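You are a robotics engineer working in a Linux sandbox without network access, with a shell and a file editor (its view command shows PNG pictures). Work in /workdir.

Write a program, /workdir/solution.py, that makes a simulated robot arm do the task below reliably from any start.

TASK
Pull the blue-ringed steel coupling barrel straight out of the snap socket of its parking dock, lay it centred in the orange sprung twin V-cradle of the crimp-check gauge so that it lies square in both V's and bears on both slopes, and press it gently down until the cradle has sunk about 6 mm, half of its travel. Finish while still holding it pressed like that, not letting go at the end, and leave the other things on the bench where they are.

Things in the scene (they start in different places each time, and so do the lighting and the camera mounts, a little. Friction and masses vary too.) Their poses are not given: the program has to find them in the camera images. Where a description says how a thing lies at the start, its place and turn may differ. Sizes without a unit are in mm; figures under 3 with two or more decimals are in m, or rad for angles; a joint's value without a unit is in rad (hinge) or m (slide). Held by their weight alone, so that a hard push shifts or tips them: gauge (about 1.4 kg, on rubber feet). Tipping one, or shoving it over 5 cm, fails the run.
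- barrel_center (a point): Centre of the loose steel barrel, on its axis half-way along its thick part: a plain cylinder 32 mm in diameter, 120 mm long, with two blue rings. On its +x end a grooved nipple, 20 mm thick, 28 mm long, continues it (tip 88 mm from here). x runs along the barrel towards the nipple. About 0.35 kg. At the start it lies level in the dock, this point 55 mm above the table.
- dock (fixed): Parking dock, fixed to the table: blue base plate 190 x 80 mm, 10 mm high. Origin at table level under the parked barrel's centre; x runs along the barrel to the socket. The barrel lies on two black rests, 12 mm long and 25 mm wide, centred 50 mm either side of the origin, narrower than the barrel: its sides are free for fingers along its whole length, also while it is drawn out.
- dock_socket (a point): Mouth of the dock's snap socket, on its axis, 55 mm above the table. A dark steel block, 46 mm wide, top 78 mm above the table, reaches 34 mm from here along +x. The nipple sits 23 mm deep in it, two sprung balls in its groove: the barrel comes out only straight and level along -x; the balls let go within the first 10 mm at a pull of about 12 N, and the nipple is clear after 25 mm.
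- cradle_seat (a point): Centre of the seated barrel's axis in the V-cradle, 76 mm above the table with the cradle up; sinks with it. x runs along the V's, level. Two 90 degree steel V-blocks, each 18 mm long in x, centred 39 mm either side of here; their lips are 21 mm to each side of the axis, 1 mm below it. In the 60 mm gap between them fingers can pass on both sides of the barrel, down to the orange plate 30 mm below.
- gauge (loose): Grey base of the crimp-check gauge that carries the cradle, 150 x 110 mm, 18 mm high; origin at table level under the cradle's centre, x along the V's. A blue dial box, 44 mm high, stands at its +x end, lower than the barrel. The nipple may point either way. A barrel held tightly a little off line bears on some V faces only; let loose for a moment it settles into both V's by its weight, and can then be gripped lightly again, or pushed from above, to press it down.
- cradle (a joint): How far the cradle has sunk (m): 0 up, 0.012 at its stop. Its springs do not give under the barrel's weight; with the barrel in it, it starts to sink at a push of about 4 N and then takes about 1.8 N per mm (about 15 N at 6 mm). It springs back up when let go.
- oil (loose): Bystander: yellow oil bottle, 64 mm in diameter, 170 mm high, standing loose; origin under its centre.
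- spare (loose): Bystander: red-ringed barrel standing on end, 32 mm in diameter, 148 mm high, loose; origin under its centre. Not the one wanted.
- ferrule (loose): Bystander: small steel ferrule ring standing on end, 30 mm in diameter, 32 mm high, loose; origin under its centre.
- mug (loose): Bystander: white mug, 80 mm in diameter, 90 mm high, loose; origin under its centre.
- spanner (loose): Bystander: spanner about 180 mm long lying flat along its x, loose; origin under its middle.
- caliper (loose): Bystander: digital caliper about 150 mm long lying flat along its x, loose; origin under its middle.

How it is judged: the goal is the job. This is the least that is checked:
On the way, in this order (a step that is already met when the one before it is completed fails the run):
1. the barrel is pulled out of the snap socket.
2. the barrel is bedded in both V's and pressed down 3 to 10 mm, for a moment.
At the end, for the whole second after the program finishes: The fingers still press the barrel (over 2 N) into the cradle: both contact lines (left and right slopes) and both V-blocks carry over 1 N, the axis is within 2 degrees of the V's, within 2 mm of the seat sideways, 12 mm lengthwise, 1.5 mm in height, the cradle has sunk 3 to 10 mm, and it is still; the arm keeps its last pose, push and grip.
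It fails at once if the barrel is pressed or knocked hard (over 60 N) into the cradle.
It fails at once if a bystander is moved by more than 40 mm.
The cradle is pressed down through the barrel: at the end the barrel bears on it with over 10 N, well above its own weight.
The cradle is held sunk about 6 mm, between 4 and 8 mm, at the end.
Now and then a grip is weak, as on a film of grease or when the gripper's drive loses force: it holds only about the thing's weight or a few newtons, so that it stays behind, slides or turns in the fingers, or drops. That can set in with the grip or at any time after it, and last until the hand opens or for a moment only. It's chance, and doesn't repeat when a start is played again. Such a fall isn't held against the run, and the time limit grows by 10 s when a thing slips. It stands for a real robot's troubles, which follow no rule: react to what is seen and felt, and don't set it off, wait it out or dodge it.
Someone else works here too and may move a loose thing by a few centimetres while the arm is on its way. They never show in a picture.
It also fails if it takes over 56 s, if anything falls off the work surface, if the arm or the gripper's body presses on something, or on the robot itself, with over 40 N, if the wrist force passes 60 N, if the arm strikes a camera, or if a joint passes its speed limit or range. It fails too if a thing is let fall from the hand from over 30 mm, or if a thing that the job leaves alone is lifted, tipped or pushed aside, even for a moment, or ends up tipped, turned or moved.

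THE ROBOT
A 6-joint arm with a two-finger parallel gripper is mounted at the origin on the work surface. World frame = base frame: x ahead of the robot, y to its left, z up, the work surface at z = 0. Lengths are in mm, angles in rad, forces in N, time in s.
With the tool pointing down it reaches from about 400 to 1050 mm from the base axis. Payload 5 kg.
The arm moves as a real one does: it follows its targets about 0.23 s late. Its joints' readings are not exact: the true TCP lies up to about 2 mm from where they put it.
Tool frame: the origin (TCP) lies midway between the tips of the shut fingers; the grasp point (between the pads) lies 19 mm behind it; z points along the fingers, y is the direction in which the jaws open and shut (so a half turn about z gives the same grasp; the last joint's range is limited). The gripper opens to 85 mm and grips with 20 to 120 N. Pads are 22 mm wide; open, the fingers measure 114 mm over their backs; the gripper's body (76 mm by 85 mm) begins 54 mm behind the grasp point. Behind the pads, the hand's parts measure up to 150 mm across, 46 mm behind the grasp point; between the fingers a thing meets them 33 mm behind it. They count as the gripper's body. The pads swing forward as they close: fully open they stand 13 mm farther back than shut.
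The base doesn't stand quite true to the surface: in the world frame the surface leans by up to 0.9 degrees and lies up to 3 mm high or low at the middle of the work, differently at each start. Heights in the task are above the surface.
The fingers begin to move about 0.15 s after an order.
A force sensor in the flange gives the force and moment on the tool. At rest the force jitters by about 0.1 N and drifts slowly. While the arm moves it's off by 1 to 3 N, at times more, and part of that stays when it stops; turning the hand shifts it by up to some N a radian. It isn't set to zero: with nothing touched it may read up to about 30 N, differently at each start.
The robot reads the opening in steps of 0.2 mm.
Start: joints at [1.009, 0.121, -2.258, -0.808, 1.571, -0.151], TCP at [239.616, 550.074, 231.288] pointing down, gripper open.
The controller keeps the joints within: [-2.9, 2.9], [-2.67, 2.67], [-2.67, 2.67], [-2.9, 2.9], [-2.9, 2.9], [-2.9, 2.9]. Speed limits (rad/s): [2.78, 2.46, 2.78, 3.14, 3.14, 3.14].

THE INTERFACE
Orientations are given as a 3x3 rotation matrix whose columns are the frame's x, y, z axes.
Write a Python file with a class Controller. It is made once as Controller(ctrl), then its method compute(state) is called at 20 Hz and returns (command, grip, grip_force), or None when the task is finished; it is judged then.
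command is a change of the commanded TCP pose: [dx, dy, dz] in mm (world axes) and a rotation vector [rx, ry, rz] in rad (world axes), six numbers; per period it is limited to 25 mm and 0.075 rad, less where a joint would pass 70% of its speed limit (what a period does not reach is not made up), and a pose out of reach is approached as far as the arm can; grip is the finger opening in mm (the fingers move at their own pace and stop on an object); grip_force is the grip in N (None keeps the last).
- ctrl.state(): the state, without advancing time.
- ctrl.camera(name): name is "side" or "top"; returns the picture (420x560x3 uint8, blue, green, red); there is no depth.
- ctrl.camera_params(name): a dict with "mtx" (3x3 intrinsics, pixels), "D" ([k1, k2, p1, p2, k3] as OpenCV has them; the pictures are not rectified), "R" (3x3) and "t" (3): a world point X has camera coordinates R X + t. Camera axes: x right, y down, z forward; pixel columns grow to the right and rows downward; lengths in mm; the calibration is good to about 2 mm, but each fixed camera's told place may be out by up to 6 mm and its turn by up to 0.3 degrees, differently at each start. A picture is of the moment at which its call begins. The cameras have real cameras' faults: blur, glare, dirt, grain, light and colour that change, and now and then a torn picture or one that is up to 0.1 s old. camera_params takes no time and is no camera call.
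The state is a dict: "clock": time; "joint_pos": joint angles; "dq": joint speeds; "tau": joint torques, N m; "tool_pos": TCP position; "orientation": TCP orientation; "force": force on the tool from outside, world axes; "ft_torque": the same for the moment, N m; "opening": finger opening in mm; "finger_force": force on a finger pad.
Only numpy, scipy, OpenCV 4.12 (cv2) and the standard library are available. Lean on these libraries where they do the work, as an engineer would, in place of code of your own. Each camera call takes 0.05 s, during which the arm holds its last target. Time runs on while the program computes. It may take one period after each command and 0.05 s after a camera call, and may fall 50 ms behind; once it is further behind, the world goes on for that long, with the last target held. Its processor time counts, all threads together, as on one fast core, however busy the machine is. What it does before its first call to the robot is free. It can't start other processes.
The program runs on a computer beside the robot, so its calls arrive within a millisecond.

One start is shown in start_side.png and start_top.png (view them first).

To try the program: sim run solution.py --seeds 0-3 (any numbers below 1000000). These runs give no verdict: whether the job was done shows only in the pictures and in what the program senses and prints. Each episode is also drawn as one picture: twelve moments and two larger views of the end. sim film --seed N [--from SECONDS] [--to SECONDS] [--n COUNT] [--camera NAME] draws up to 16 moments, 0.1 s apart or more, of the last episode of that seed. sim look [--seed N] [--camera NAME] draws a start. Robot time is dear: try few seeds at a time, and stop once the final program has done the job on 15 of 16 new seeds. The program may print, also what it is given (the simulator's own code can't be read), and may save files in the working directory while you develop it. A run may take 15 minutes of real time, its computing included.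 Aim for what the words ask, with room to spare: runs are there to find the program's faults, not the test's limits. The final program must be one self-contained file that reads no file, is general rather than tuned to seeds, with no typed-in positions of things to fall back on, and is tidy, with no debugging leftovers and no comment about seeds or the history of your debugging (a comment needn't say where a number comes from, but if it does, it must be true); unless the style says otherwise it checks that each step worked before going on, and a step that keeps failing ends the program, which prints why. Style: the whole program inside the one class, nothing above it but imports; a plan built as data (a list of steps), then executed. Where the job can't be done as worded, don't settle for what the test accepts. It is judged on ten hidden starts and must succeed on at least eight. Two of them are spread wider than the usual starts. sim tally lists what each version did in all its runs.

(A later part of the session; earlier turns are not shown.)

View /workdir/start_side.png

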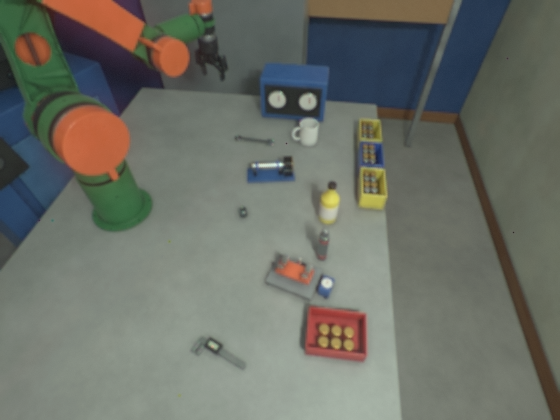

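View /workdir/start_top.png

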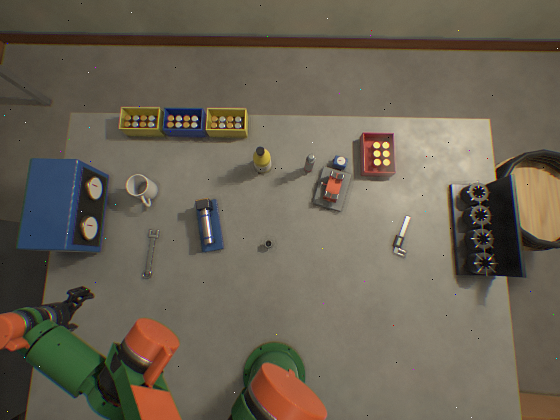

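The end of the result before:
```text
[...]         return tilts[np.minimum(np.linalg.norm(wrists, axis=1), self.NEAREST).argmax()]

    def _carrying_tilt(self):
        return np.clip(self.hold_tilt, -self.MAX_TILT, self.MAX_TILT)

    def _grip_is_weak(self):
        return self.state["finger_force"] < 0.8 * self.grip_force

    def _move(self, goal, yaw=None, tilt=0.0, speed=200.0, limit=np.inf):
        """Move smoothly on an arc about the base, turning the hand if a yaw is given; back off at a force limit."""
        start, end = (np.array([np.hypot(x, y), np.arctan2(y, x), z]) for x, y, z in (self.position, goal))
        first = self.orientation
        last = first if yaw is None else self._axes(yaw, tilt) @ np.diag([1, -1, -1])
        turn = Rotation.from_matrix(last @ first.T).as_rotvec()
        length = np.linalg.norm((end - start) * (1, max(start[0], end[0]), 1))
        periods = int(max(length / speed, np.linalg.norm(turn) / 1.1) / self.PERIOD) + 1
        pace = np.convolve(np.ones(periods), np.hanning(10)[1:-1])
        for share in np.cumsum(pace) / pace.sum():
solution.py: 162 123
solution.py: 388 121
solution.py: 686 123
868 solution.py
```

```bash
cd /workdir/dev; python3 - <<'E'
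from ed import *
rep('''        tilt = max(self._lean(self._moved(grasp, -draw), yaw), self._lean(''','''        tilt = max(self._lean(self._moved(grasp, -draw), yaw),
                   self._lean(''')
rep('''            poses, match = max((poses, match), self._locate(self.loaded_gauge_shape, 45, views), key=lambda r: sum(r[1]))''','''            loaded = self._locate(self.loaded_gauge_shape, 45, views)
            poses, match = max((poses, match), loaded, key=lambda result: sum(result[1]))''')
rep('''"""The pose and match of a thing standing on the bench in each view; a view that fails borrows the other's pose."""''','''"""A thing's pose and match in each view; a view that fails gets the other's pose and a match of 0."""''')
rep('# distance from the base axis at which the upright hand keeps the elbow off its limit','# an upright hand this far from the base axis keeps the elbow off its limit')
save()
E
cd ..; sim run solution.py --seeds 100-107 | grep -v printed: | sed 's/(forces smoothed.*limit)//'
```

```text
seed 100: ran (28.81 s, 0.86 s of it while the program computed)
  peaks : {'wrist_N': 15.36, 'joint_speed': 0.3}
    Done: the cradle is held 6.1 mm down with 14.4 N.
seed 101: ran (29.93 s, 1.18 s of it while the program computed)
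  peaks : {'wrist_N': 15.75, 'joint_speed': 0.38}
    Done: the cradle is held 6.1 mm down with 14.1 N.
seed 102: ran (42.69 s, 1.39 s of it while the program computed)
  peaks : {'wrist_N': 15.56, 'joint_speed': 0.29}; upsets: ['gauge was moved 26 mm at 26.7 s']
    10.8 s, step 'pull': the fingers slid along the barrel without a snap; next: regrip.
    18.9 s, step 'grip': the grip reached only 6 N; next: close again.
    The gauge is seen 25 mm from where it was.
    Done: the cradle is held 6.1 mm down with 15.4 N.
seed 103: ran (28.82 s, 1.12 s of it while the program computed)
  peaks : {'wrist_N': 17.4, 'joint_speed': 0.27}; upsets: ['gauge was moved 18 mm at 3.0 s']
    The gauge is seen 20 mm from where it was.
    Done: the cradle is held 6.1 mm down with 14.2 N.
seed 104: ran (28.08 s, 0.68 s of it while the program computed)
  peaks : {'wrist_N': 16.28, 'joint_speed': 0.42}
    Done: the cradle is held 6.1 mm down with 14.7 N.
seed 105: ran (28.17 s, 0.82 s of it while the program computed)
  peaks : {'wrist_N': 15.97, 'joint_speed': 0.32}; upsets: ['gauge was moved 29 mm at 13.3 s']
    The gauge is seen 28 mm from where it was.
    Done: the cradle is held 6.0 mm down with 14.7 N.
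seed 106: ran (29.35 s, 0.95 s of it while the program computed)
  peaks : {'wrist_N': 16.53, 'joint_speed': 0.27}
    Done: the cradle is held 6.1 mm down with 14.9 N.
seed 107: ran (27.99 s, 0.84 s of it while the program computed)
  peaks : {'wrist_N': 16.24, 'joint_speed': 0.38}
    Done: the cradle is held 6.0 mm down with 14.9 N.
seed 100 drawn, picture: /workdir/pics/film_54_100.png
seed 101 drawn, picture: /workdir/pics/film_54_101.png
seed 102 drawn, picture: /workdir/pics/film_54_102.png
seed 103 drawn, picture: /workdir/pics/film_54_103.png
seed 104 drawn, picture: /workdir/pics/film_54_104.png
seed 105 drawn, picture: /workdir/pics/film_54_105.png
seed 106 drawn, picture: /workdir/pics/film_54_106.png
seed 107 drawn, picture: /workdir/pics/film_54_107.png
8 run
```

```bash
cd /workdir; sim run solution.py --seeds 108-115 | grep -v printed: | sed 's/(forces smoothed.*limit)//'
cat > dev/ends.py <<'E'
import cv2,glob,numpy as np,sys
T=[]
for s in range(int(sys.argv[1]),int(sys.argv[2])+1):
    im=cv2.imread(sorted(glob.glob(f'/workdir/pics/film_*_{s}.png'))[-1])[675:,600:]
    t=cv2.resize(im[130:330,200:380],None,fx=2.7,fy=2.5,interpolation=2); cv2.putText(t,str(s),(5,25),0,.8,(0,0,255),2); T.append(t)
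cv2.imwrite('/workdir/dev/ends.png',np.vstack([np.hstack(T[i:i+4]) for i in range(0,len(T),4)]))
E
python3 dev/ends.py 100 115
```

View /workdir/dev/ends.png

```text
seed 108: ran (29.08 s, 1.08 s of it while the program computed)
  peaks : {'wrist_N': 15.84, 'joint_speed': 0.41}; upsets: ['gauge was moved 27 mm at 13.6 s']
    The gauge is seen 27 mm from where it was.
    Done: the cradle is held 6.1 mm down with 15.7 N.
seed 109: ran (29.54 s, 1.09 s of it while the program computed)
  peaks : {'wrist_N': 15.27, 'joint_speed': 0.28}
    Done: the cradle is held 6.1 mm down with 14.5 N.
seed 110: ran (29.06 s, 0.91 s of it while the program computed)
  peaks : {'wrist_N': 15.91, 'joint_speed': 0.42}
    Done: the cradle is held 6.1 mm down with 13.7 N.
seed 111: ran (27.13 s, 0.93 s of it while the program computed)
  peaks : {'wrist_N': 15.57, 'joint_speed': 0.3}
    Done: the cradle is held 6.1 mm down with 15.2 N.
seed 112: ran (28.78 s, 0.93 s of it while the program computed)
  peaks : {'wrist_N': 16.52, 'joint_speed': 0.31}
    Done: the cradle is held 6.0 mm down with 14.7 N.
seed 113: ran (27.53 s, 0.98 s of it while the program computed)
  peaks : {'wrist_N': 15.93, 'joint_speed': 0.42}
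    Done: the cradle is held 6.1 mm down with 14.8 N.
seed 114: ran (30.97 s, 1.02 s of it while the program computed)
  peaks : {'wrist_N': 16.43, 'joint_speed': 0.36}
    Done: the cradle is held 6.1 mm down with 15.1 N.
seed 115: ran (29.42 s, 0.77 s of it while the program computed)
  peaks : {'wrist_N': 15.85, 'joint_speed': 0.39}
    Done: the cradle is held 6.1 mm down with 14.7 N.
seed 108 drawn, picture: /workdir/pics/film_62_108.png
seed 109 drawn, picture: /workdir/pics/film_62_109.png
seed 110 drawn, picture: /workdir/pics/film_62_110.png
seed 111 drawn, picture: /workdir/pics/film_62_111.png
seed 112 drawn, picture: /workdir/pics/film_62_112.png
seed 113 drawn, picture: /workdir/pics/film_62_113.png
seed 114 drawn, picture: /workdir/pics/film_62_114.png
seed 115 drawn, picture: /workdir/pics/film_62_115.png
8 run
```

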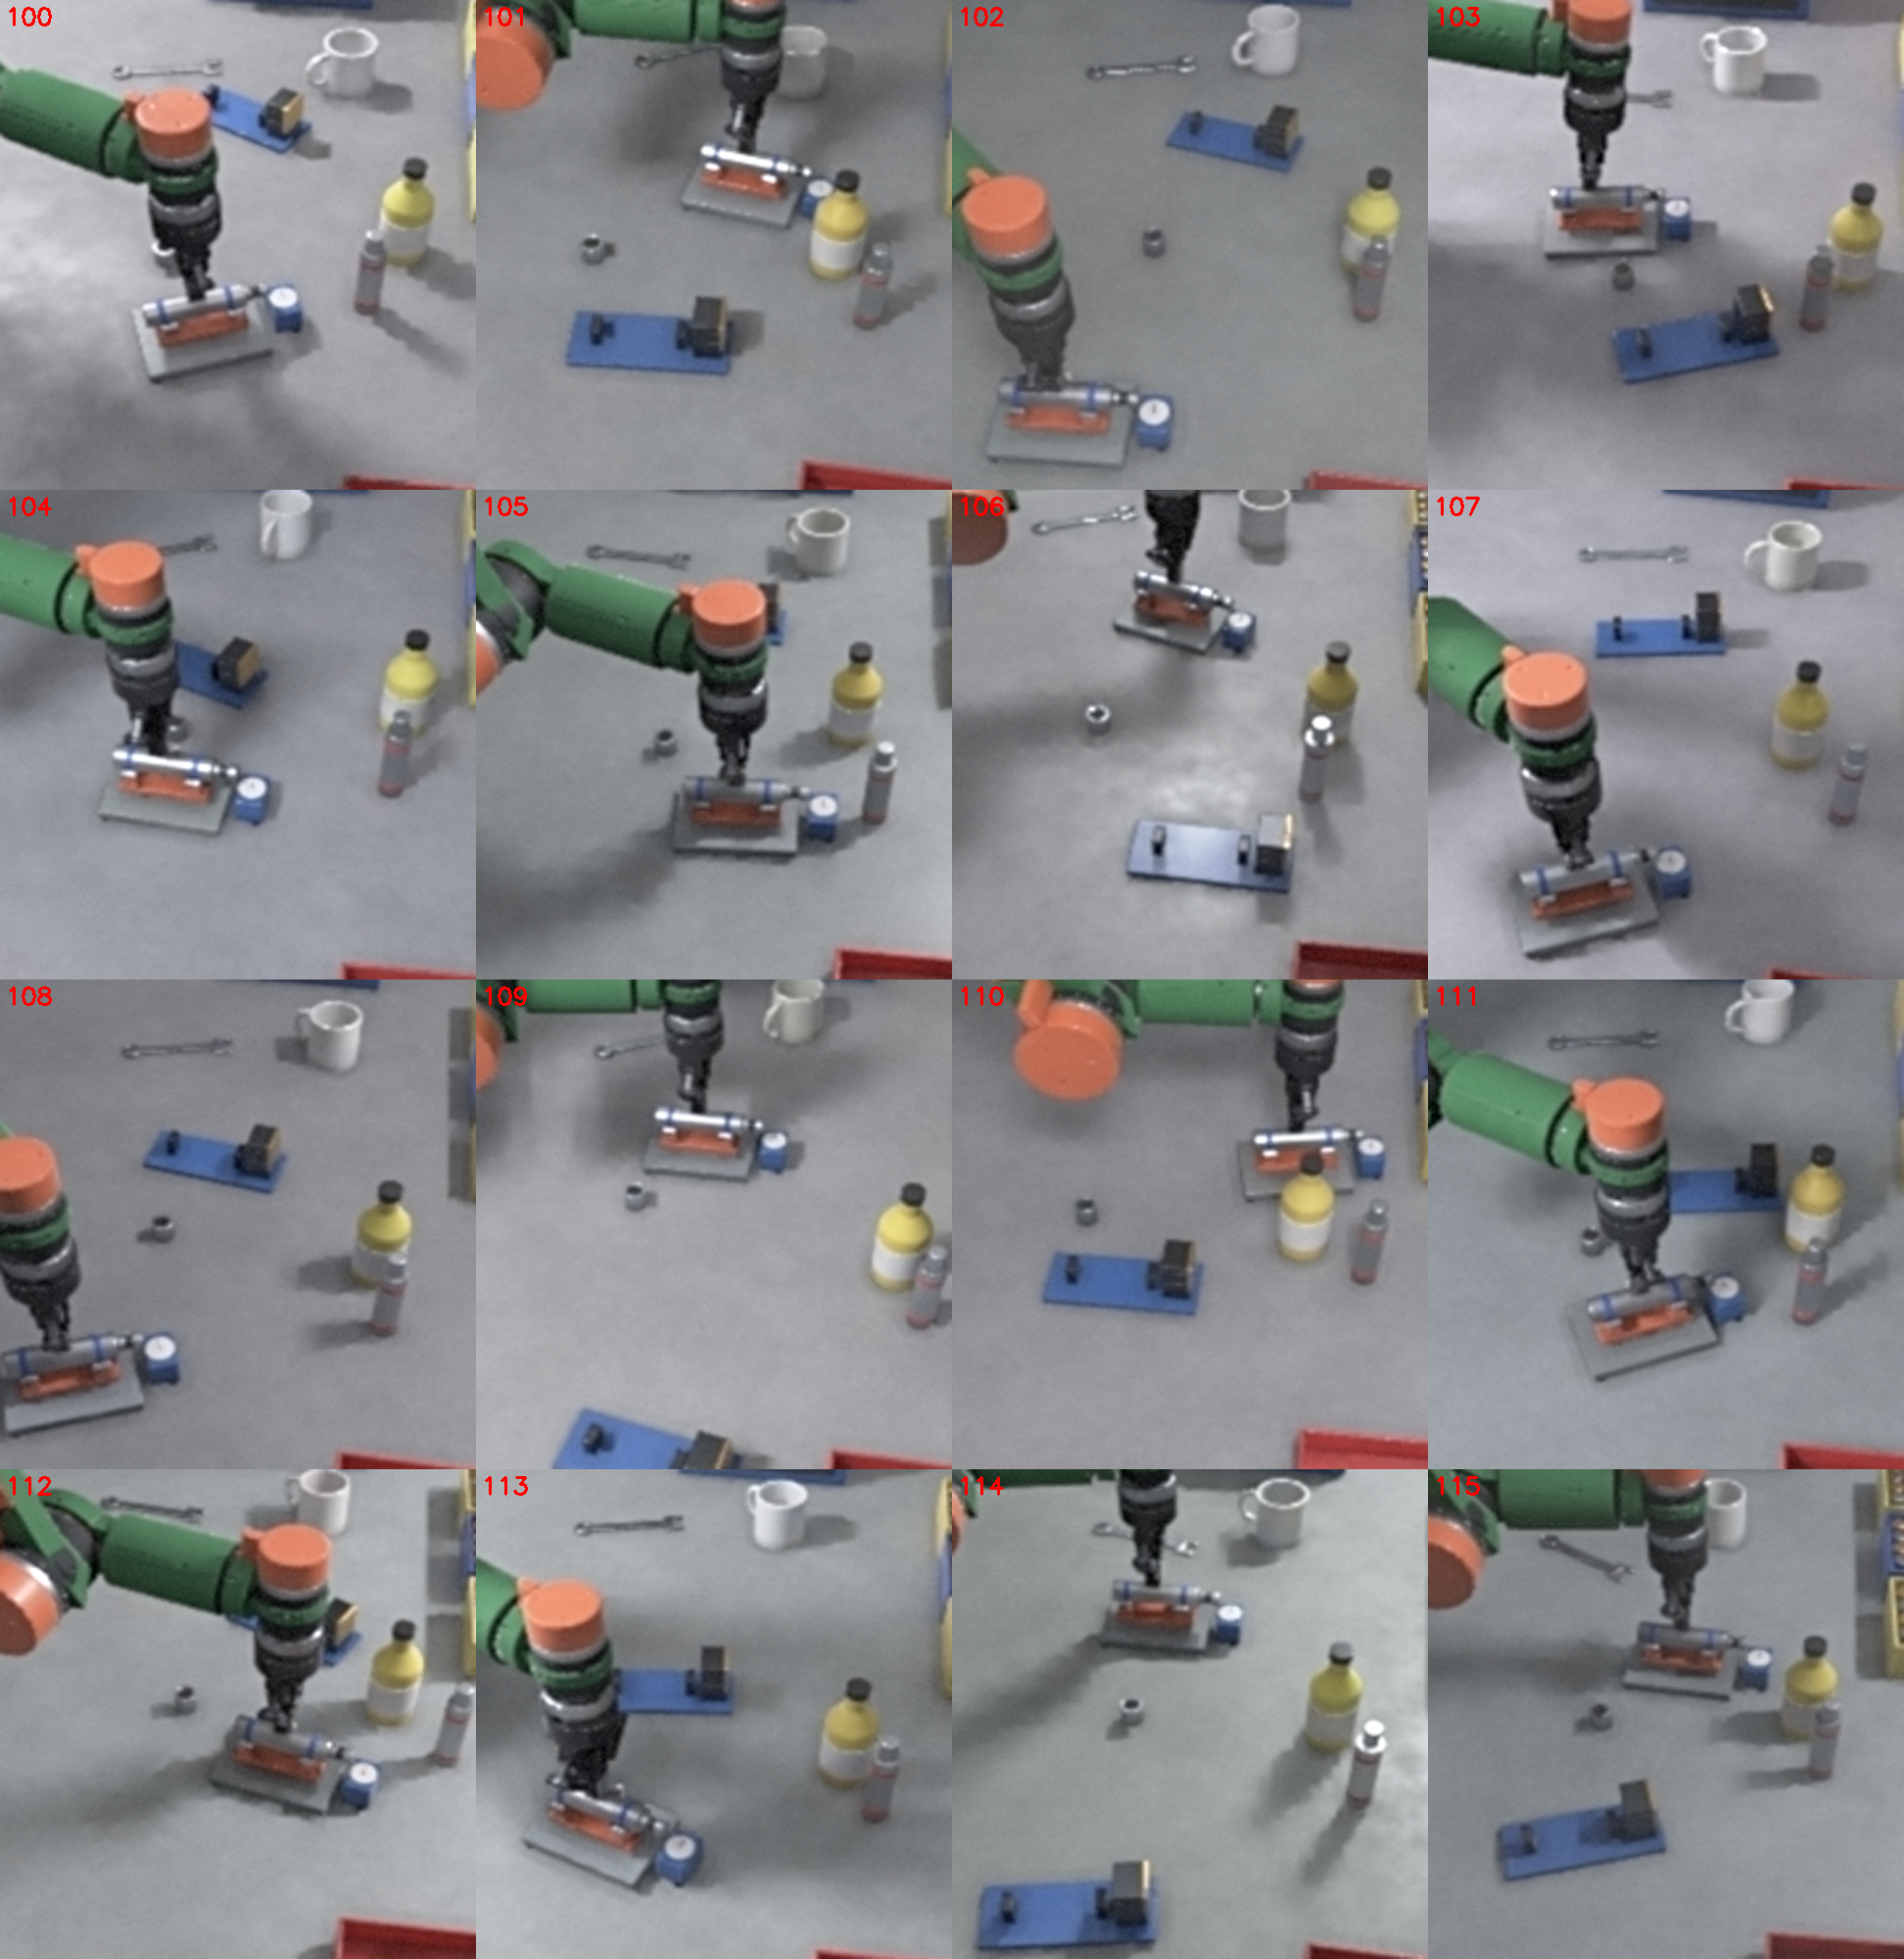

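```bash
cd /workdir; sim tally; sed -n '480,$p' solution.py; for f in $(grep -o 'def _[a-z_]*' solution.py | cut -c5-); do [ $(grep -c "$f\b" solution.py) -lt 2 ] && echo unused $f; done
```

```text
versions 1-6: 24 runs
version 7, dev/logged.py: 1 runs, on seeds 7; peak wrist force 16 N, highest fall 2 mm, largest shift of a thing to be left alone 0 mm
version 8, dev/logged.py: 1 runs, on seeds 8; peak wrist force 16 N, highest fall 0 mm, largest shift of a thing to be left alone 0 mm
version 9, dev/logged.py: 1 runs, on seeds 9; peak wrist force 15 N, highest fall 0 mm, largest shift of a thing to be left alone 0 mm
version 10, dev/logged.py: 6 runs, on seeds 20-25; peak wrist force 17 N, highest fall 3 mm, largest shift of a thing to be left alone 0 mm
version 11, dev/logged.py: 1 runs, on seeds 12; peak wrist force 60 N, highest fall 156 mm, largest shift of a thing to be left alone 0 mm
version 12, dev/logged.py: 1 runs, on seeds 13; peak wrist force 21 N, highest fall 47 mm, largest shift of a thing to be left alone 0 mm
version 13, dev/logged.py: 1 runs, on seeds 14; peak wrist force 16 N, highest fall 90 mm, largest shift of a thing to be left alone 0 mm
version 14, dev/logged.py: 2 runs, on seeds 12,21; peak wrist force 29 N, highest fall 154 mm, largest shift of a thing to be left alone 0 mm
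version 15, dev/logged.py: 6 runs, on seeds 30-35; peak wrist force 18 N, highest fall 2 mm, largest shift of a thing to be left alone 0 mm
version 16, dev/logged.py: 1 runs, on seeds 33; peak wrist force 16 N, highest fall 0 mm, largest shift of a thing to be left alone 0 mm
version 17, dev/logged.py: 1 runs, on seeds 36; peak wrist force 15 N, highest fall 0 mm, largest shift of a thing to be left alone 0 mm
version 18, solution.py as it stands: 16 runs, on seeds 100-115; peak wrist force 17 N, highest fall 0 mm, largest shift of a thing to be left alone 0 mm
        periods = int(max(length / speed, np.linalg.norm(turn) / 1.1) / self.PERIOD) + 1
        pace = np.convolve(np.ones(periods), np.hanning(10)[1:-1])
        for share in np.cumsum(pace) / pace.sum():
            radius, bearing, height = start + share * (end - start)
            self.position = np.array([radius * np.cos(bearing), radius * np.sin(bearing), height])
            self.orientation = Rotation.from_rotvec(share * turn).as_matrix() @ first
            yield
            if self._force()[2] > limit:
                self.position[2] += 24
                yield
                raise self.Failed("the fingers came down on something", "search")

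    def _travel(self, goal, yaw, tilt):
        """Go to a place over the top of everything on the bench (or directly, if already there) and come to rest."""
        if np.linalg.norm((goal - self.position)[:2]) > 45:
            if self.position[2] < self.TRAVEL_HEIGHT - 1:
                yield from self._move(np.r_[self.position[:2], self.TRAVEL_HEIGHT], speed=250)
            over = np.r_[goal[:2], max(self.TRAVEL_HEIGHT, goal[2])]
            yield from self._move(over, yaw, tilt, speed=300 if self.holding else 440)
        elif self.position[2] < goal[2] - 10:
            yield from self._move(np.r_[self.position[:2], goal[2]], speed=120)
        yield from self._move(goal, yaw, tilt, speed=180)
        yield from self._wait(0.4)
        if np.linalg.norm(self.state["tool_pos"] - goal) > 5:
            yield from self._wait(0.4)
        if np.linalg.norm(self.state["tool_pos"] - goal) > 5:      # the controller has cut a command short
            self.position, self.orientation = np.array(self.state["tool_pos"]), np.array(self.state["orientation"])
            self.sent = self.position.copy(), self.orientation
            yield from self._move(goal, yaw, tilt, speed=80)
            yield from self._wait(0.5)
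            if np.linalg.norm(self.state["tool_pos"] - goal) > 8:
                raise self.Failed("the place is out of reach", "place again" if self.holding else "search")

    def _straddle(self, grasp, goal):
        """Feel for the bench beside a loose barrel, first drawing it away from an edge that it lies against."""
        right, left = self._floors(grasp)
        if abs(left - right) > 5 and max(left, right) > goal[2] + 5:
            yield from self._touch(goal[:2], max(left, right))
            away = np.sign(right - left) * self._axes(grasp[3])[:, 1]
            yield from self._move(self.position + 3 * self.UP)
            yield from self._move(self.position + 36 * away, speed=35, limit=15)
            goal = goal + 30 * away
        yield from self._touch(goal[:2], max(goal[2] + 2, min(left, right)))
        yield from self._move(self.position + 6 * self.UP)      # room for the pads to swing forward

    def _touch(self, place, height):
        """Set the open fingertips down on a surface that is expected near the given height."""
        yield from self._move(np.r_[place, height + 9], speed=30, limit=8)
        yield from self._wait(0.2)
        if (yield from self._feel_down(height - 11, speed=5)):
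            self.position[2] = self.state["tool_pos"][2]

    def _feel_down(self, lowest, speed):
        """Descend until something is touched; return whether that happened above the lowest height."""
        while self._force()[2] < 3:
            if self.position[2] < lowest - 0.25 * speed:       # the arm is this far behind its target
                self.position[2] = lowest
                return False
            self.position[2] -= speed * self.PERIOD
            yield
        self.position[2] = self.state["tool_pos"][2] - 0.5
        return True

    # ------------------------------------------------------------------ shapes
    # A shape is a list of faces (material, corners, outward normal), lowest first.
    # A pose is (x, y, z, yaw, pitch).

    @staticmethod
    def _prism(material, base, sweep):
        base = np.array(base, float)
        top = base + sweep
        middle = (base + top).mean(0) / 2
        sides = [np.array([base[i - 1], base[i], top[i], top[i - 1]]) for i in range(len(base))]
        faces = []
        for corners in [base, top] + sides:
            normal = np.cross(corners[1] - corners[0], corners[2] - corners[0])
            faces.append((material, corners, normal * np.sign(normal @ (corners[0] - middle))))
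        return faces

    def _box(self, material, x0, x1, half_width, z0, z1):
        end = [(x0, -half_width, z0), (x0, half_width, z0), (x0, half_width, z1), (x0, -half_width, z1)]
        return self._prism(material, end, (x1 - x0, 0, 0))

    @staticmethod
    def _circle(radius):
        return [(radius * np.cos(a), radius * np.sin(a)) for a in np.arange(12) * np.pi / 6]

    def _barrel_shape(self, height, nipple_ends):
        def rod(material, x0, x1, radius):
            return self._prism(material, [(x0, y, height + z) for y, z in self._circle(radius)], (x1 - x0, 0, 0))
        faces = [face for end in nipple_ends for face in rod(f"nipple {end}", 60 * end, 88 * end, 10)]
        faces += rod("steel", -60, 60, self.RADIUS)
        for x in (-self.RING, self.RING):
            faces += rod("ring", x - 3, x + 3, self.RADIUS + 0.3)[2:]
        return faces

    def _dock_shape(self, barrel):
        return (self._box("blue", -83, 107, 40, 0, 10)
                + self._box("black", -56, -44, 12.5, 10, 39) + self._box("black", 44, 56, 12.5, 10, 39)
                + barrel + self._box("dark", 65, 96, 23, 10, 78) + self._box("brass", 96, 100, 22, 34, 77))

    def _gauge_shape(self):
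        faces = (self._box("grey", -75, 75, 55, 0, 18) + self._box("blue", 86, 121, 24, 0, 44)
                 + self._prism("white", [(104 + x, y, 44) for x, y in self._circle(16)], (0, 0, 5))
                 + self._prism("post", [(x, 45 + y, 18) for x, y in ((-4, -4), (4, -4), (4, 4), (-4, 4))], (0, 0, 36))
                 + self._box("orange", -53, 53, 25, 34, 46))
        for x in (-48, 30):
            for side in (1, -1):
                slope = [(x, side * y, z) for y, z in ((2, 55.5), (21.5, 75), (29.5, 67), (10, 47.5))]
                faces += self._prism("steel", slope, (18, 0, 0))
        return faces

    # ------------------------------------------------------------------ vision

    @staticmethod
    def _axes(yaw, pitch=0.0):
        return Rotation.from_euler("ZY", [yaw, pitch]).as_matrix()

    def _moved(self, pose, along, up=0.0):
        return np.r_[pose[:3] + self._axes(*pose[3:]) @ (along, 0, up), pose[3:]]

    @staticmethod
    def _agree(a, b, distance, angle):
        return np.linalg.norm((a - b)[:2]) < distance and np.cos(a[3] - b[3]) > np.cos(angle)

    @staticmethod
    def _eye(cam):
        return -cam["R"].T @ cam["t"]

    def _shift_camera(self, name, shift):
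        self.cameras[name]["t"] = self.cameras[name]["t"] - self.cameras[name]["R"] @ shift

    @staticmethod
    def _project(cam, points):
        points = points.reshape(-1, 3) @ cam["R"].T + cam["t"]
        return cv2.projectPoints(points, np.zeros(3), np.zeros(3), cam["mtx"], cam["D"])[0][:, 0]

    def _look(self, name):
        """A view: the camera's calibration, its picture balanced on the grey bench, and its tints."""
        cam = self.cameras[name]
        a, b, c = (self.ctrl.camera(name) for _ in range(3))
        median = np.maximum(np.minimum(a, b), np.minimum(np.maximum(a, b), c))
        bench = self._flatten(cam, median, 0.0)[::4, ::4].reshape(-1, 3)
        image = median * (128 / np.maximum(np.median(bench, 0), 1)).astype(np.float32)
        blue, green, red = cv2.split(image)
        total = blue + green + red + 60
        tint = cv2.merge([(blue - red) / total, (red - green) / total])
        return dict(cam, image=image, blueness=np.maximum(tint[..., 0], -0.02), tint=np.clip(6 * tint - 0.1, 0, 1))

    def _flatten(self, cam, image, height):
        """The picture resampled on a level grid over the work area (rows along y, columns along x)."""
        (x0, x1), (y0, y1) = self.AREA
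        knot = 5 * self.CELL
        xs, ys = np.meshgrid(np.arange(x0 + knot / 2, x1, knot), np.arange(y0 + knot / 2, y1, knot))
        pixels = self._project(cam, np.dstack([xs, ys, np.full_like(xs, height)]))
        pixels = cv2.resize(pixels.reshape(*xs.shape, 2).astype(np.float32), None, fx=5, fy=5)
        return cv2.remap(image, pixels, None, cv2.INTER_LINEAR)

    def _cell(self, pose):
        return tuple(int((value - low) / self.CELL) for value, (low, _) in zip(pose, self.AREA))

    def _draw(self, shape, pose, cam, window):
        """The number of the face seen at each sub-pixel of a window (left, top, width, height); 0 for none."""
        axes = self._axes(*pose[3:])
        eye = axes.T @ (self._eye(cam) - pose[:3])
        pixels = self._project(cam, np.vstack([face[1] for face in shape]) @ axes.T + pose[:3])
        pixels = np.round(16 * ((pixels - window[:2] + 0.5) * self.SUBPIXELS - 0.5)).astype(np.int32)
        labels = np.zeros((window[3] * self.SUBPIXELS, window[2] * self.SUBPIXELS), np.uint8)
        first = 0
        for number, (_, corners, normal) in enumerate(shape, 1):
            if normal @ (eye - corners[0]) > 0:
                cv2.fillConvexPoly(labels, pixels[first:first + len(corners)], number, shift=4)
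            first += len(corners)
        return labels

    def _paint(self, labels, colours, blur):
        scale = 1 / self.SUBPIXELS
        image = cv2.resize(np.take(colours, labels, 0), None, fx=scale, fy=scale, interpolation=cv2.INTER_AREA)
        return cv2.GaussianBlur(image, (0, 0), blur)

    @staticmethod
    def _tints(shape):
        return np.float32([(0, 0)] + [(face[0] in ("blue", "ring"), face[0] == "orange") for face in shape])

    def _search(self, shape, view, height, near=None):
        """The rough pose at which the blue and orange seen at the given height best match the shape's."""
        half = int(max(np.abs(face[1][:, 0]).max() for face in shape) / self.CELL) + 6
        window = np.array([-half, -half, 2 * half + 1, 2 * half + 1])
        far = 1e5
        overhead = dict(R=np.diag([1.0, -1, -1]), t=np.array([0, 0, far]), D=np.zeros(5),
                        mtx=np.diag([far / self.CELL, -far / self.CELL, 1]))
        seen = cv2.GaussianBlur(self._flatten(view, view["tint"], height), (0, 0), 1)
        power = (seen ** 2).sum(2)
        yaws = np.arange(36) * np.pi / 18 if near is None else [near[3]]
        scores = []
        for yaw in yaws:
            labels = self._draw(shape, np.array([0, 0, 0, yaw, 0]), overhead, window)
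            wanted = self._paint(labels, self._tints(shape), 1)
            around = self._surroundings(labels).astype(np.float32)
            norm = (cv2.filter2D(power, -1, around) + 1e-3 * around.sum()) * (wanted ** 2).sum()
            scores.append(sum(cv2.filter2D(seen[..., i], -1, wanted[..., i]) for i in (0, 1)) / np.sqrt(norm))
        if near is not None:
            scores = scores * cv2.circle(np.zeros_like(power), self._cell(near), int(100 / self.CELL), 1, -1)
        turn, row, column = np.unravel_index(np.argmax(scores), np.shape(scores))
        x, y = np.array(self.AREA)[:, 0] + (np.array([column, row]) + 0.5) * self.CELL
        return np.array([x, y, 0, yaws[turn], 0])

    def _locate(self, shape, height, views):
        """A thing's pose and match in each view; a view that fails gets the other's pose and a match of 0."""
        results = []
        for flip, view in product((0, np.pi), views):
            rough, _ = self._fit(shape, self._search(shape, view, height) + (0, 0, 0, flip, 0), [view])
            poses, match = zip(*(self._fit(shape, rough, [each]) for each in views))
            results.append((poses, np.ravel(match)))
            if np.min(match) > self.GOOD_MATCH and self._agree(*poses, 30, 0.08):
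                return results[-1]
            if np.max(match) > self.SURE_MATCH:
                break
        poses, match = max(results, key=lambda result: result[1].sum())
        return [poses[match.argmax()].copy() for _ in views], match * (match == match.max())

    def _ring_contrast(self, view, centres, yaw, pitch):
        """For many barrel poses at once: how much bluer than the steel beside it the fainter ring is seen."""
        axis = np.c_[np.cos(yaw) * np.cos(pitch), np.sin(yaw) * np.cos(pitch), 0 * yaw - np.sin(pitch)]
        sight = self._eye(view) - centres
        sight -= axis * (sight * axis).sum(1, keepdims=True)
        facing = centres + 0.9 * self.RADIUS * sight / np.linalg.norm(sight, axis=1, keepdims=True)
        a, b = (self._project(view, facing + end * axis) for end in (-self.RING, self.RING))
        along = (b - a) / (2 * self.RING)
        across = along[:, ::-1] * (1, -1)

        def blueness(x):
            spots = ((a + b) / 2 + x * along + y * across for y in (-9, -3, 3, 9))
            return np.mean([map_coordinates(view["blueness"], spot.T[::-1], order=1) for spot in spots], 0)

        middle = np.mean([blueness(x) for x in (-14, 0, 14)], 0)
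        rings = [blueness(x) - np.max([blueness(x - 13), blueness(x + 13), middle], 0) for x in (-self.RING, self.RING)]
        return np.min(rings, 0)

    def _blue_away_from(self, view, dock):
        """The search cells at or next to blue things other than the dock."""
        blue = cv2.blur(self._flatten(view, view["tint"], 2 * self.RADIUS)[..., 0], (3, 3)) > 0.35
        blue = cv2.dilate(blue.astype(np.uint8), np.ones((7, 7)))
        return cv2.circle(blue, self._cell(dock), int(135 / self.CELL), 0, -1) > 0

    def _ring_pairs(self, view):
        """A few rough level poses at which two thin blue marks are seen a ring spacing apart."""
        height = 2 * self.RADIUS
        marks = cv2.morphologyEx(self._flatten(view, view["blueness"], height), cv2.MORPH_TOPHAT, np.ones((5, 5)))
        marks[self.blue_clutter] = 0
        rows, columns = np.unravel_index(np.argsort(cv2.blur(marks, (3, 3)), None)[-700:], marks.shape)
        spots = np.array(self.AREA)[:, 0] + (np.c_[columns, rows] + 0.5) * self.CELL
        yaws = np.tile(np.arange(60) * np.pi / 30, len(spots))
        centres = np.c_[np.repeat(spots, 60, 0) + self.RING * np.c_[np.cos(yaws), np.sin(yaws)],
                        np.full_like(yaws, self.RADIUS)]
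        contrast = self._ring_contrast(view, centres, yaws, 0)
        for _ in range(3):
            best = contrast.argmax()
            yield np.r_[centres[best], yaws[best], 0]
            contrast[np.linalg.norm(centres - centres[best], axis=1) < 30] = -1

    def _along_ray(self, cam, point, height):
        """Where the camera's line of sight through a point passes the given height (or heights)."""
        ray = self._eye(cam) - point
        return point + np.multiply.outer((height - point[2]) / ray[2], ray)

    def _triangulate(self, rough, top, side):
        """Add the height and pitch that suit the side view to a pose seen from the top; return a score and the pose."""
        height, pitch = np.mgrid[self.RADIUS:96:4, -0.4:0.41:0.1].reshape(2, -1)
        centres = self._along_ray(top, rough[:3], height)
        score = (self._ring_contrast(top, centres, rough[3], pitch)
                 + 2 * np.maximum(self._ring_contrast(side, centres, rough[3], pitch), 0))
        score[height - 60 * np.abs(pitch) < self.RADIUS - 1] = -1       # one end would be inside the bench
        best = score.argmax()
        return score[best], np.r_[centres[best], rough[3], pitch[best]]

    def _height_under(self, pose, half_length, y0, y1):
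        """The highest part of the dock or the gauge under a rectangle in a pose's frame; 0 for the bare bench."""
        patch = np.array(list(product(np.linspace(-half_length, half_length, 15), np.linspace(y0, y1, 15), (0,))))
        patch = patch @ self._axes(pose[3]).T + pose[:3]
        height = 0.0
        for fixture, shape in ((self.dock, self.empty_dock_shape), (self.gauge, self.gauge_shape)):
            points = ((patch - fixture[:3]) @ self._axes(fixture[3]))[:, None, :2]
            low, high = (np.array([bound(face[1], 0) for face in shape]) for bound in (np.min, np.max))
            under = ((points > low[:, :2]) & (points < high[:, :2])).all(2).any(0)
            height = high[under, 2].max(initial=height)
        return height

    def _floors(self, pose):
        """How low the dock and the gauge let the fingertips go at a grasp pose, on its -y and on its +y side."""
        return [max(self._height_under(pose, half_x, 0, side * half_y) - near for half_x, half_y, near, _ in self.HAND)
                for side in (-1, 1)]

    def _seat_from_side(self):
        return self._moved(self.gauge_from_side[0], 0, self.SEAT_HEIGHT)

    def _gauge_shift(self, view):
        """Roughly how far along and across the gauge has moved, with the barrel in the way; None if unclear."""
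        before, match_before = self.gauge_from_side
        pose, (match,) = self._fit(self.gauge_shape, before, [view], free=(0, 1))
        if match_before < self.GOOD_MATCH or match < 0.6 * match_before:
            return None
        return np.abs(self._axes(before[3]).T @ (pose - before)[:3])[:2]

    def _offset_along(self, view, pose):
        """How far along the axis of a pose the barrel's centre is seen; None if no barrel is seen there."""
        shifts = np.array(list(product(np.arange(-40.0, 41), (0,), (-4, 0, 4))))
        contrast = self._ring_contrast(view, pose[:3] + shifts @ self._axes(pose[3]).T, pose[3], 0)
        return shifts[contrast.argmax(), 0] if contrast.max() > self.GOOD_RINGS else None

    def _check_hold(self, view):
        """Measure how the barrel sits in the fingers; small differences are the camera's error and are ignored."""
        grasp = self.state["tool_pos"] - self.GRIP_DEPTH * self.orientation[:, 2]
        offset, sag, pitch = holds = np.mgrid[-40:41:2, -16:29:4, -1.2:1.21:0.08].reshape(3, -1)
        centres = grasp + np.c_[-offset * np.cos(pitch), 0 * sag, offset * np.sin(pitch) - sag] @ self._level_axes().T
        contrast = self._ring_contrast(view, centres, self._yaw(), pitch) * (1 - 0.3 * pitch ** 2)
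        best = contrast.argmax()
        self.hold_sag = 0.0
        if contrast[best] < self.GOOD_RINGS:
            return
        weights = np.maximum(contrast - 0.6 * contrast[best], 0) * (np.abs(pitch - pitch[best]) < 0.4)
        offset, sag, pitch = np.average(holds, 1, weights)
        if abs(offset - self.hold_offset) > 5:
            self.hold_offset = offset
        if abs(pitch) > 0.13:
            self.hold_tilt = self._carrying_tilt() - pitch
        self.hold_sag = np.clip(sag, 0, self.GRIP_DEPTH)

    def _surroundings(self, labels):
        step = self.SUBPIXELS
        disc = cv2.getStructuringElement(cv2.MORPH_ELLIPSE, (11, 11))
        return cv2.dilate(labels[step // 2::step, step // 2::step], disc) > 0

    def _hidden(self, cam, window):
        """The pixels of a window that the hand covers."""
        mask = np.zeros((window[3], window[2]), np.uint8)
        for half_x, half_y, near, far in self.HAND:
            corners = np.array(list(product((-half_x, half_x), (-half_y, half_y), (-near, -far))))
            pixels = self._project(cam, corners @ self.state["orientation"].T + self.state["tool_pos"])
            cv2.fillConvexPoly(mask, cv2.convexHull(np.round(pixels - window[:2]).astype(np.int32)), 1)
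        return mask > 0

    def _compare(self, shape, pose, view, nudges):
        """Colour each face to suit the picture; return the normal equations for the nudges and the match."""
        corners = np.vstack([face[1] for face in shape]) @ self._axes(*pose[3:]).T + pose[:3]
        pixels = self._project(view, corners)
        size = np.array(view["image"].shape[1::-1])
        low = np.clip(pixels.min(0) - 7, 0, size - 4).astype(int)
        high = np.clip(pixels.max(0) + 8, low + 4, size).astype(int)
        window = np.r_[low, high - low]
        crop = np.s_[low[1]:high[1], low[0]:high[0]]
        labels = self._draw(shape, pose, view, window)
        used = self._surroundings(labels) & ~self._hidden(view, window)
        if used.sum() < 50:
            return 0, 0, 0.0

        def paint(drawing, colours):
            return self._paint(drawing, colours, view["blur"])[used]

        seen = view["image"][crop][used] @ self.OPPONENT.T
        shown = np.flatnonzero(np.bincount(labels.ravel()))
        pick = np.eye(len(shape) + 1, dtype=np.float32)[:, shown]
        cover = paint(labels, pick) @ pick.T
        materials = np.array(["bench"] + [face[0] for face in shape])
        alike = materials[:, None] == materials
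        prior = 0.5001 * np.eye(len(alike)) - 0.5 * alike / alike.sum(1)
        weight = np.ones((len(seen), 1), np.float32)
        for _ in range(3):
            colours = np.linalg.solve(cover.T @ (weight * cover) + prior, cover.T @ (weight * seen)).astype(np.float32)
            error = seen - cover @ colours
            square = (error ** 2).sum(1, keepdims=True)
            spread = 4 * np.median(square) + 4
            weight = 1 / (1 + square / spread)
        root = np.sqrt(weight / spread) / view["blur"]
        slopes = np.array([(root * (paint(self._draw(shape, pose + nudge, view, window), colours)
                                    - paint(self._draw(shape, pose - nudge, view, window), colours)) / 2).ravel()
                           for nudge in nudges])
        wanted, tint = self._paint(labels, self._tints(shape), view["blur"]), view["tint"][crop][used]
        match = (wanted[used] * tint).sum() / np.sqrt((wanted ** 2).sum() * ((tint ** 2).sum() + 1e-3 * len(tint)))
        return slopes @ slopes.T, slopes @ (root * error).ravel(), float(match)

    def _fit(self, shape, pose, views, free=(0, 1, 3)):
        """Refine the free parts of a pose by rendering and comparing; return it and each view's match."""
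        nudges = np.diag([1.5, 1.5, 1.5, 0.02, 0.02])[list(free)]
        for _ in range(12):
            normal, target, match = zip(*(self._compare(shape, pose, view, nudges) for view in views))
            step = np.linalg.solve(sum(normal) + 0.1 * np.eye(len(free)), sum(target) + np.zeros(len(free)))
            pose = pose + np.clip(1.4 * step, -3, 3) @ nudges
            if np.abs(step).max() < 0.06:
                break
        return pose, match
unused __init__
```

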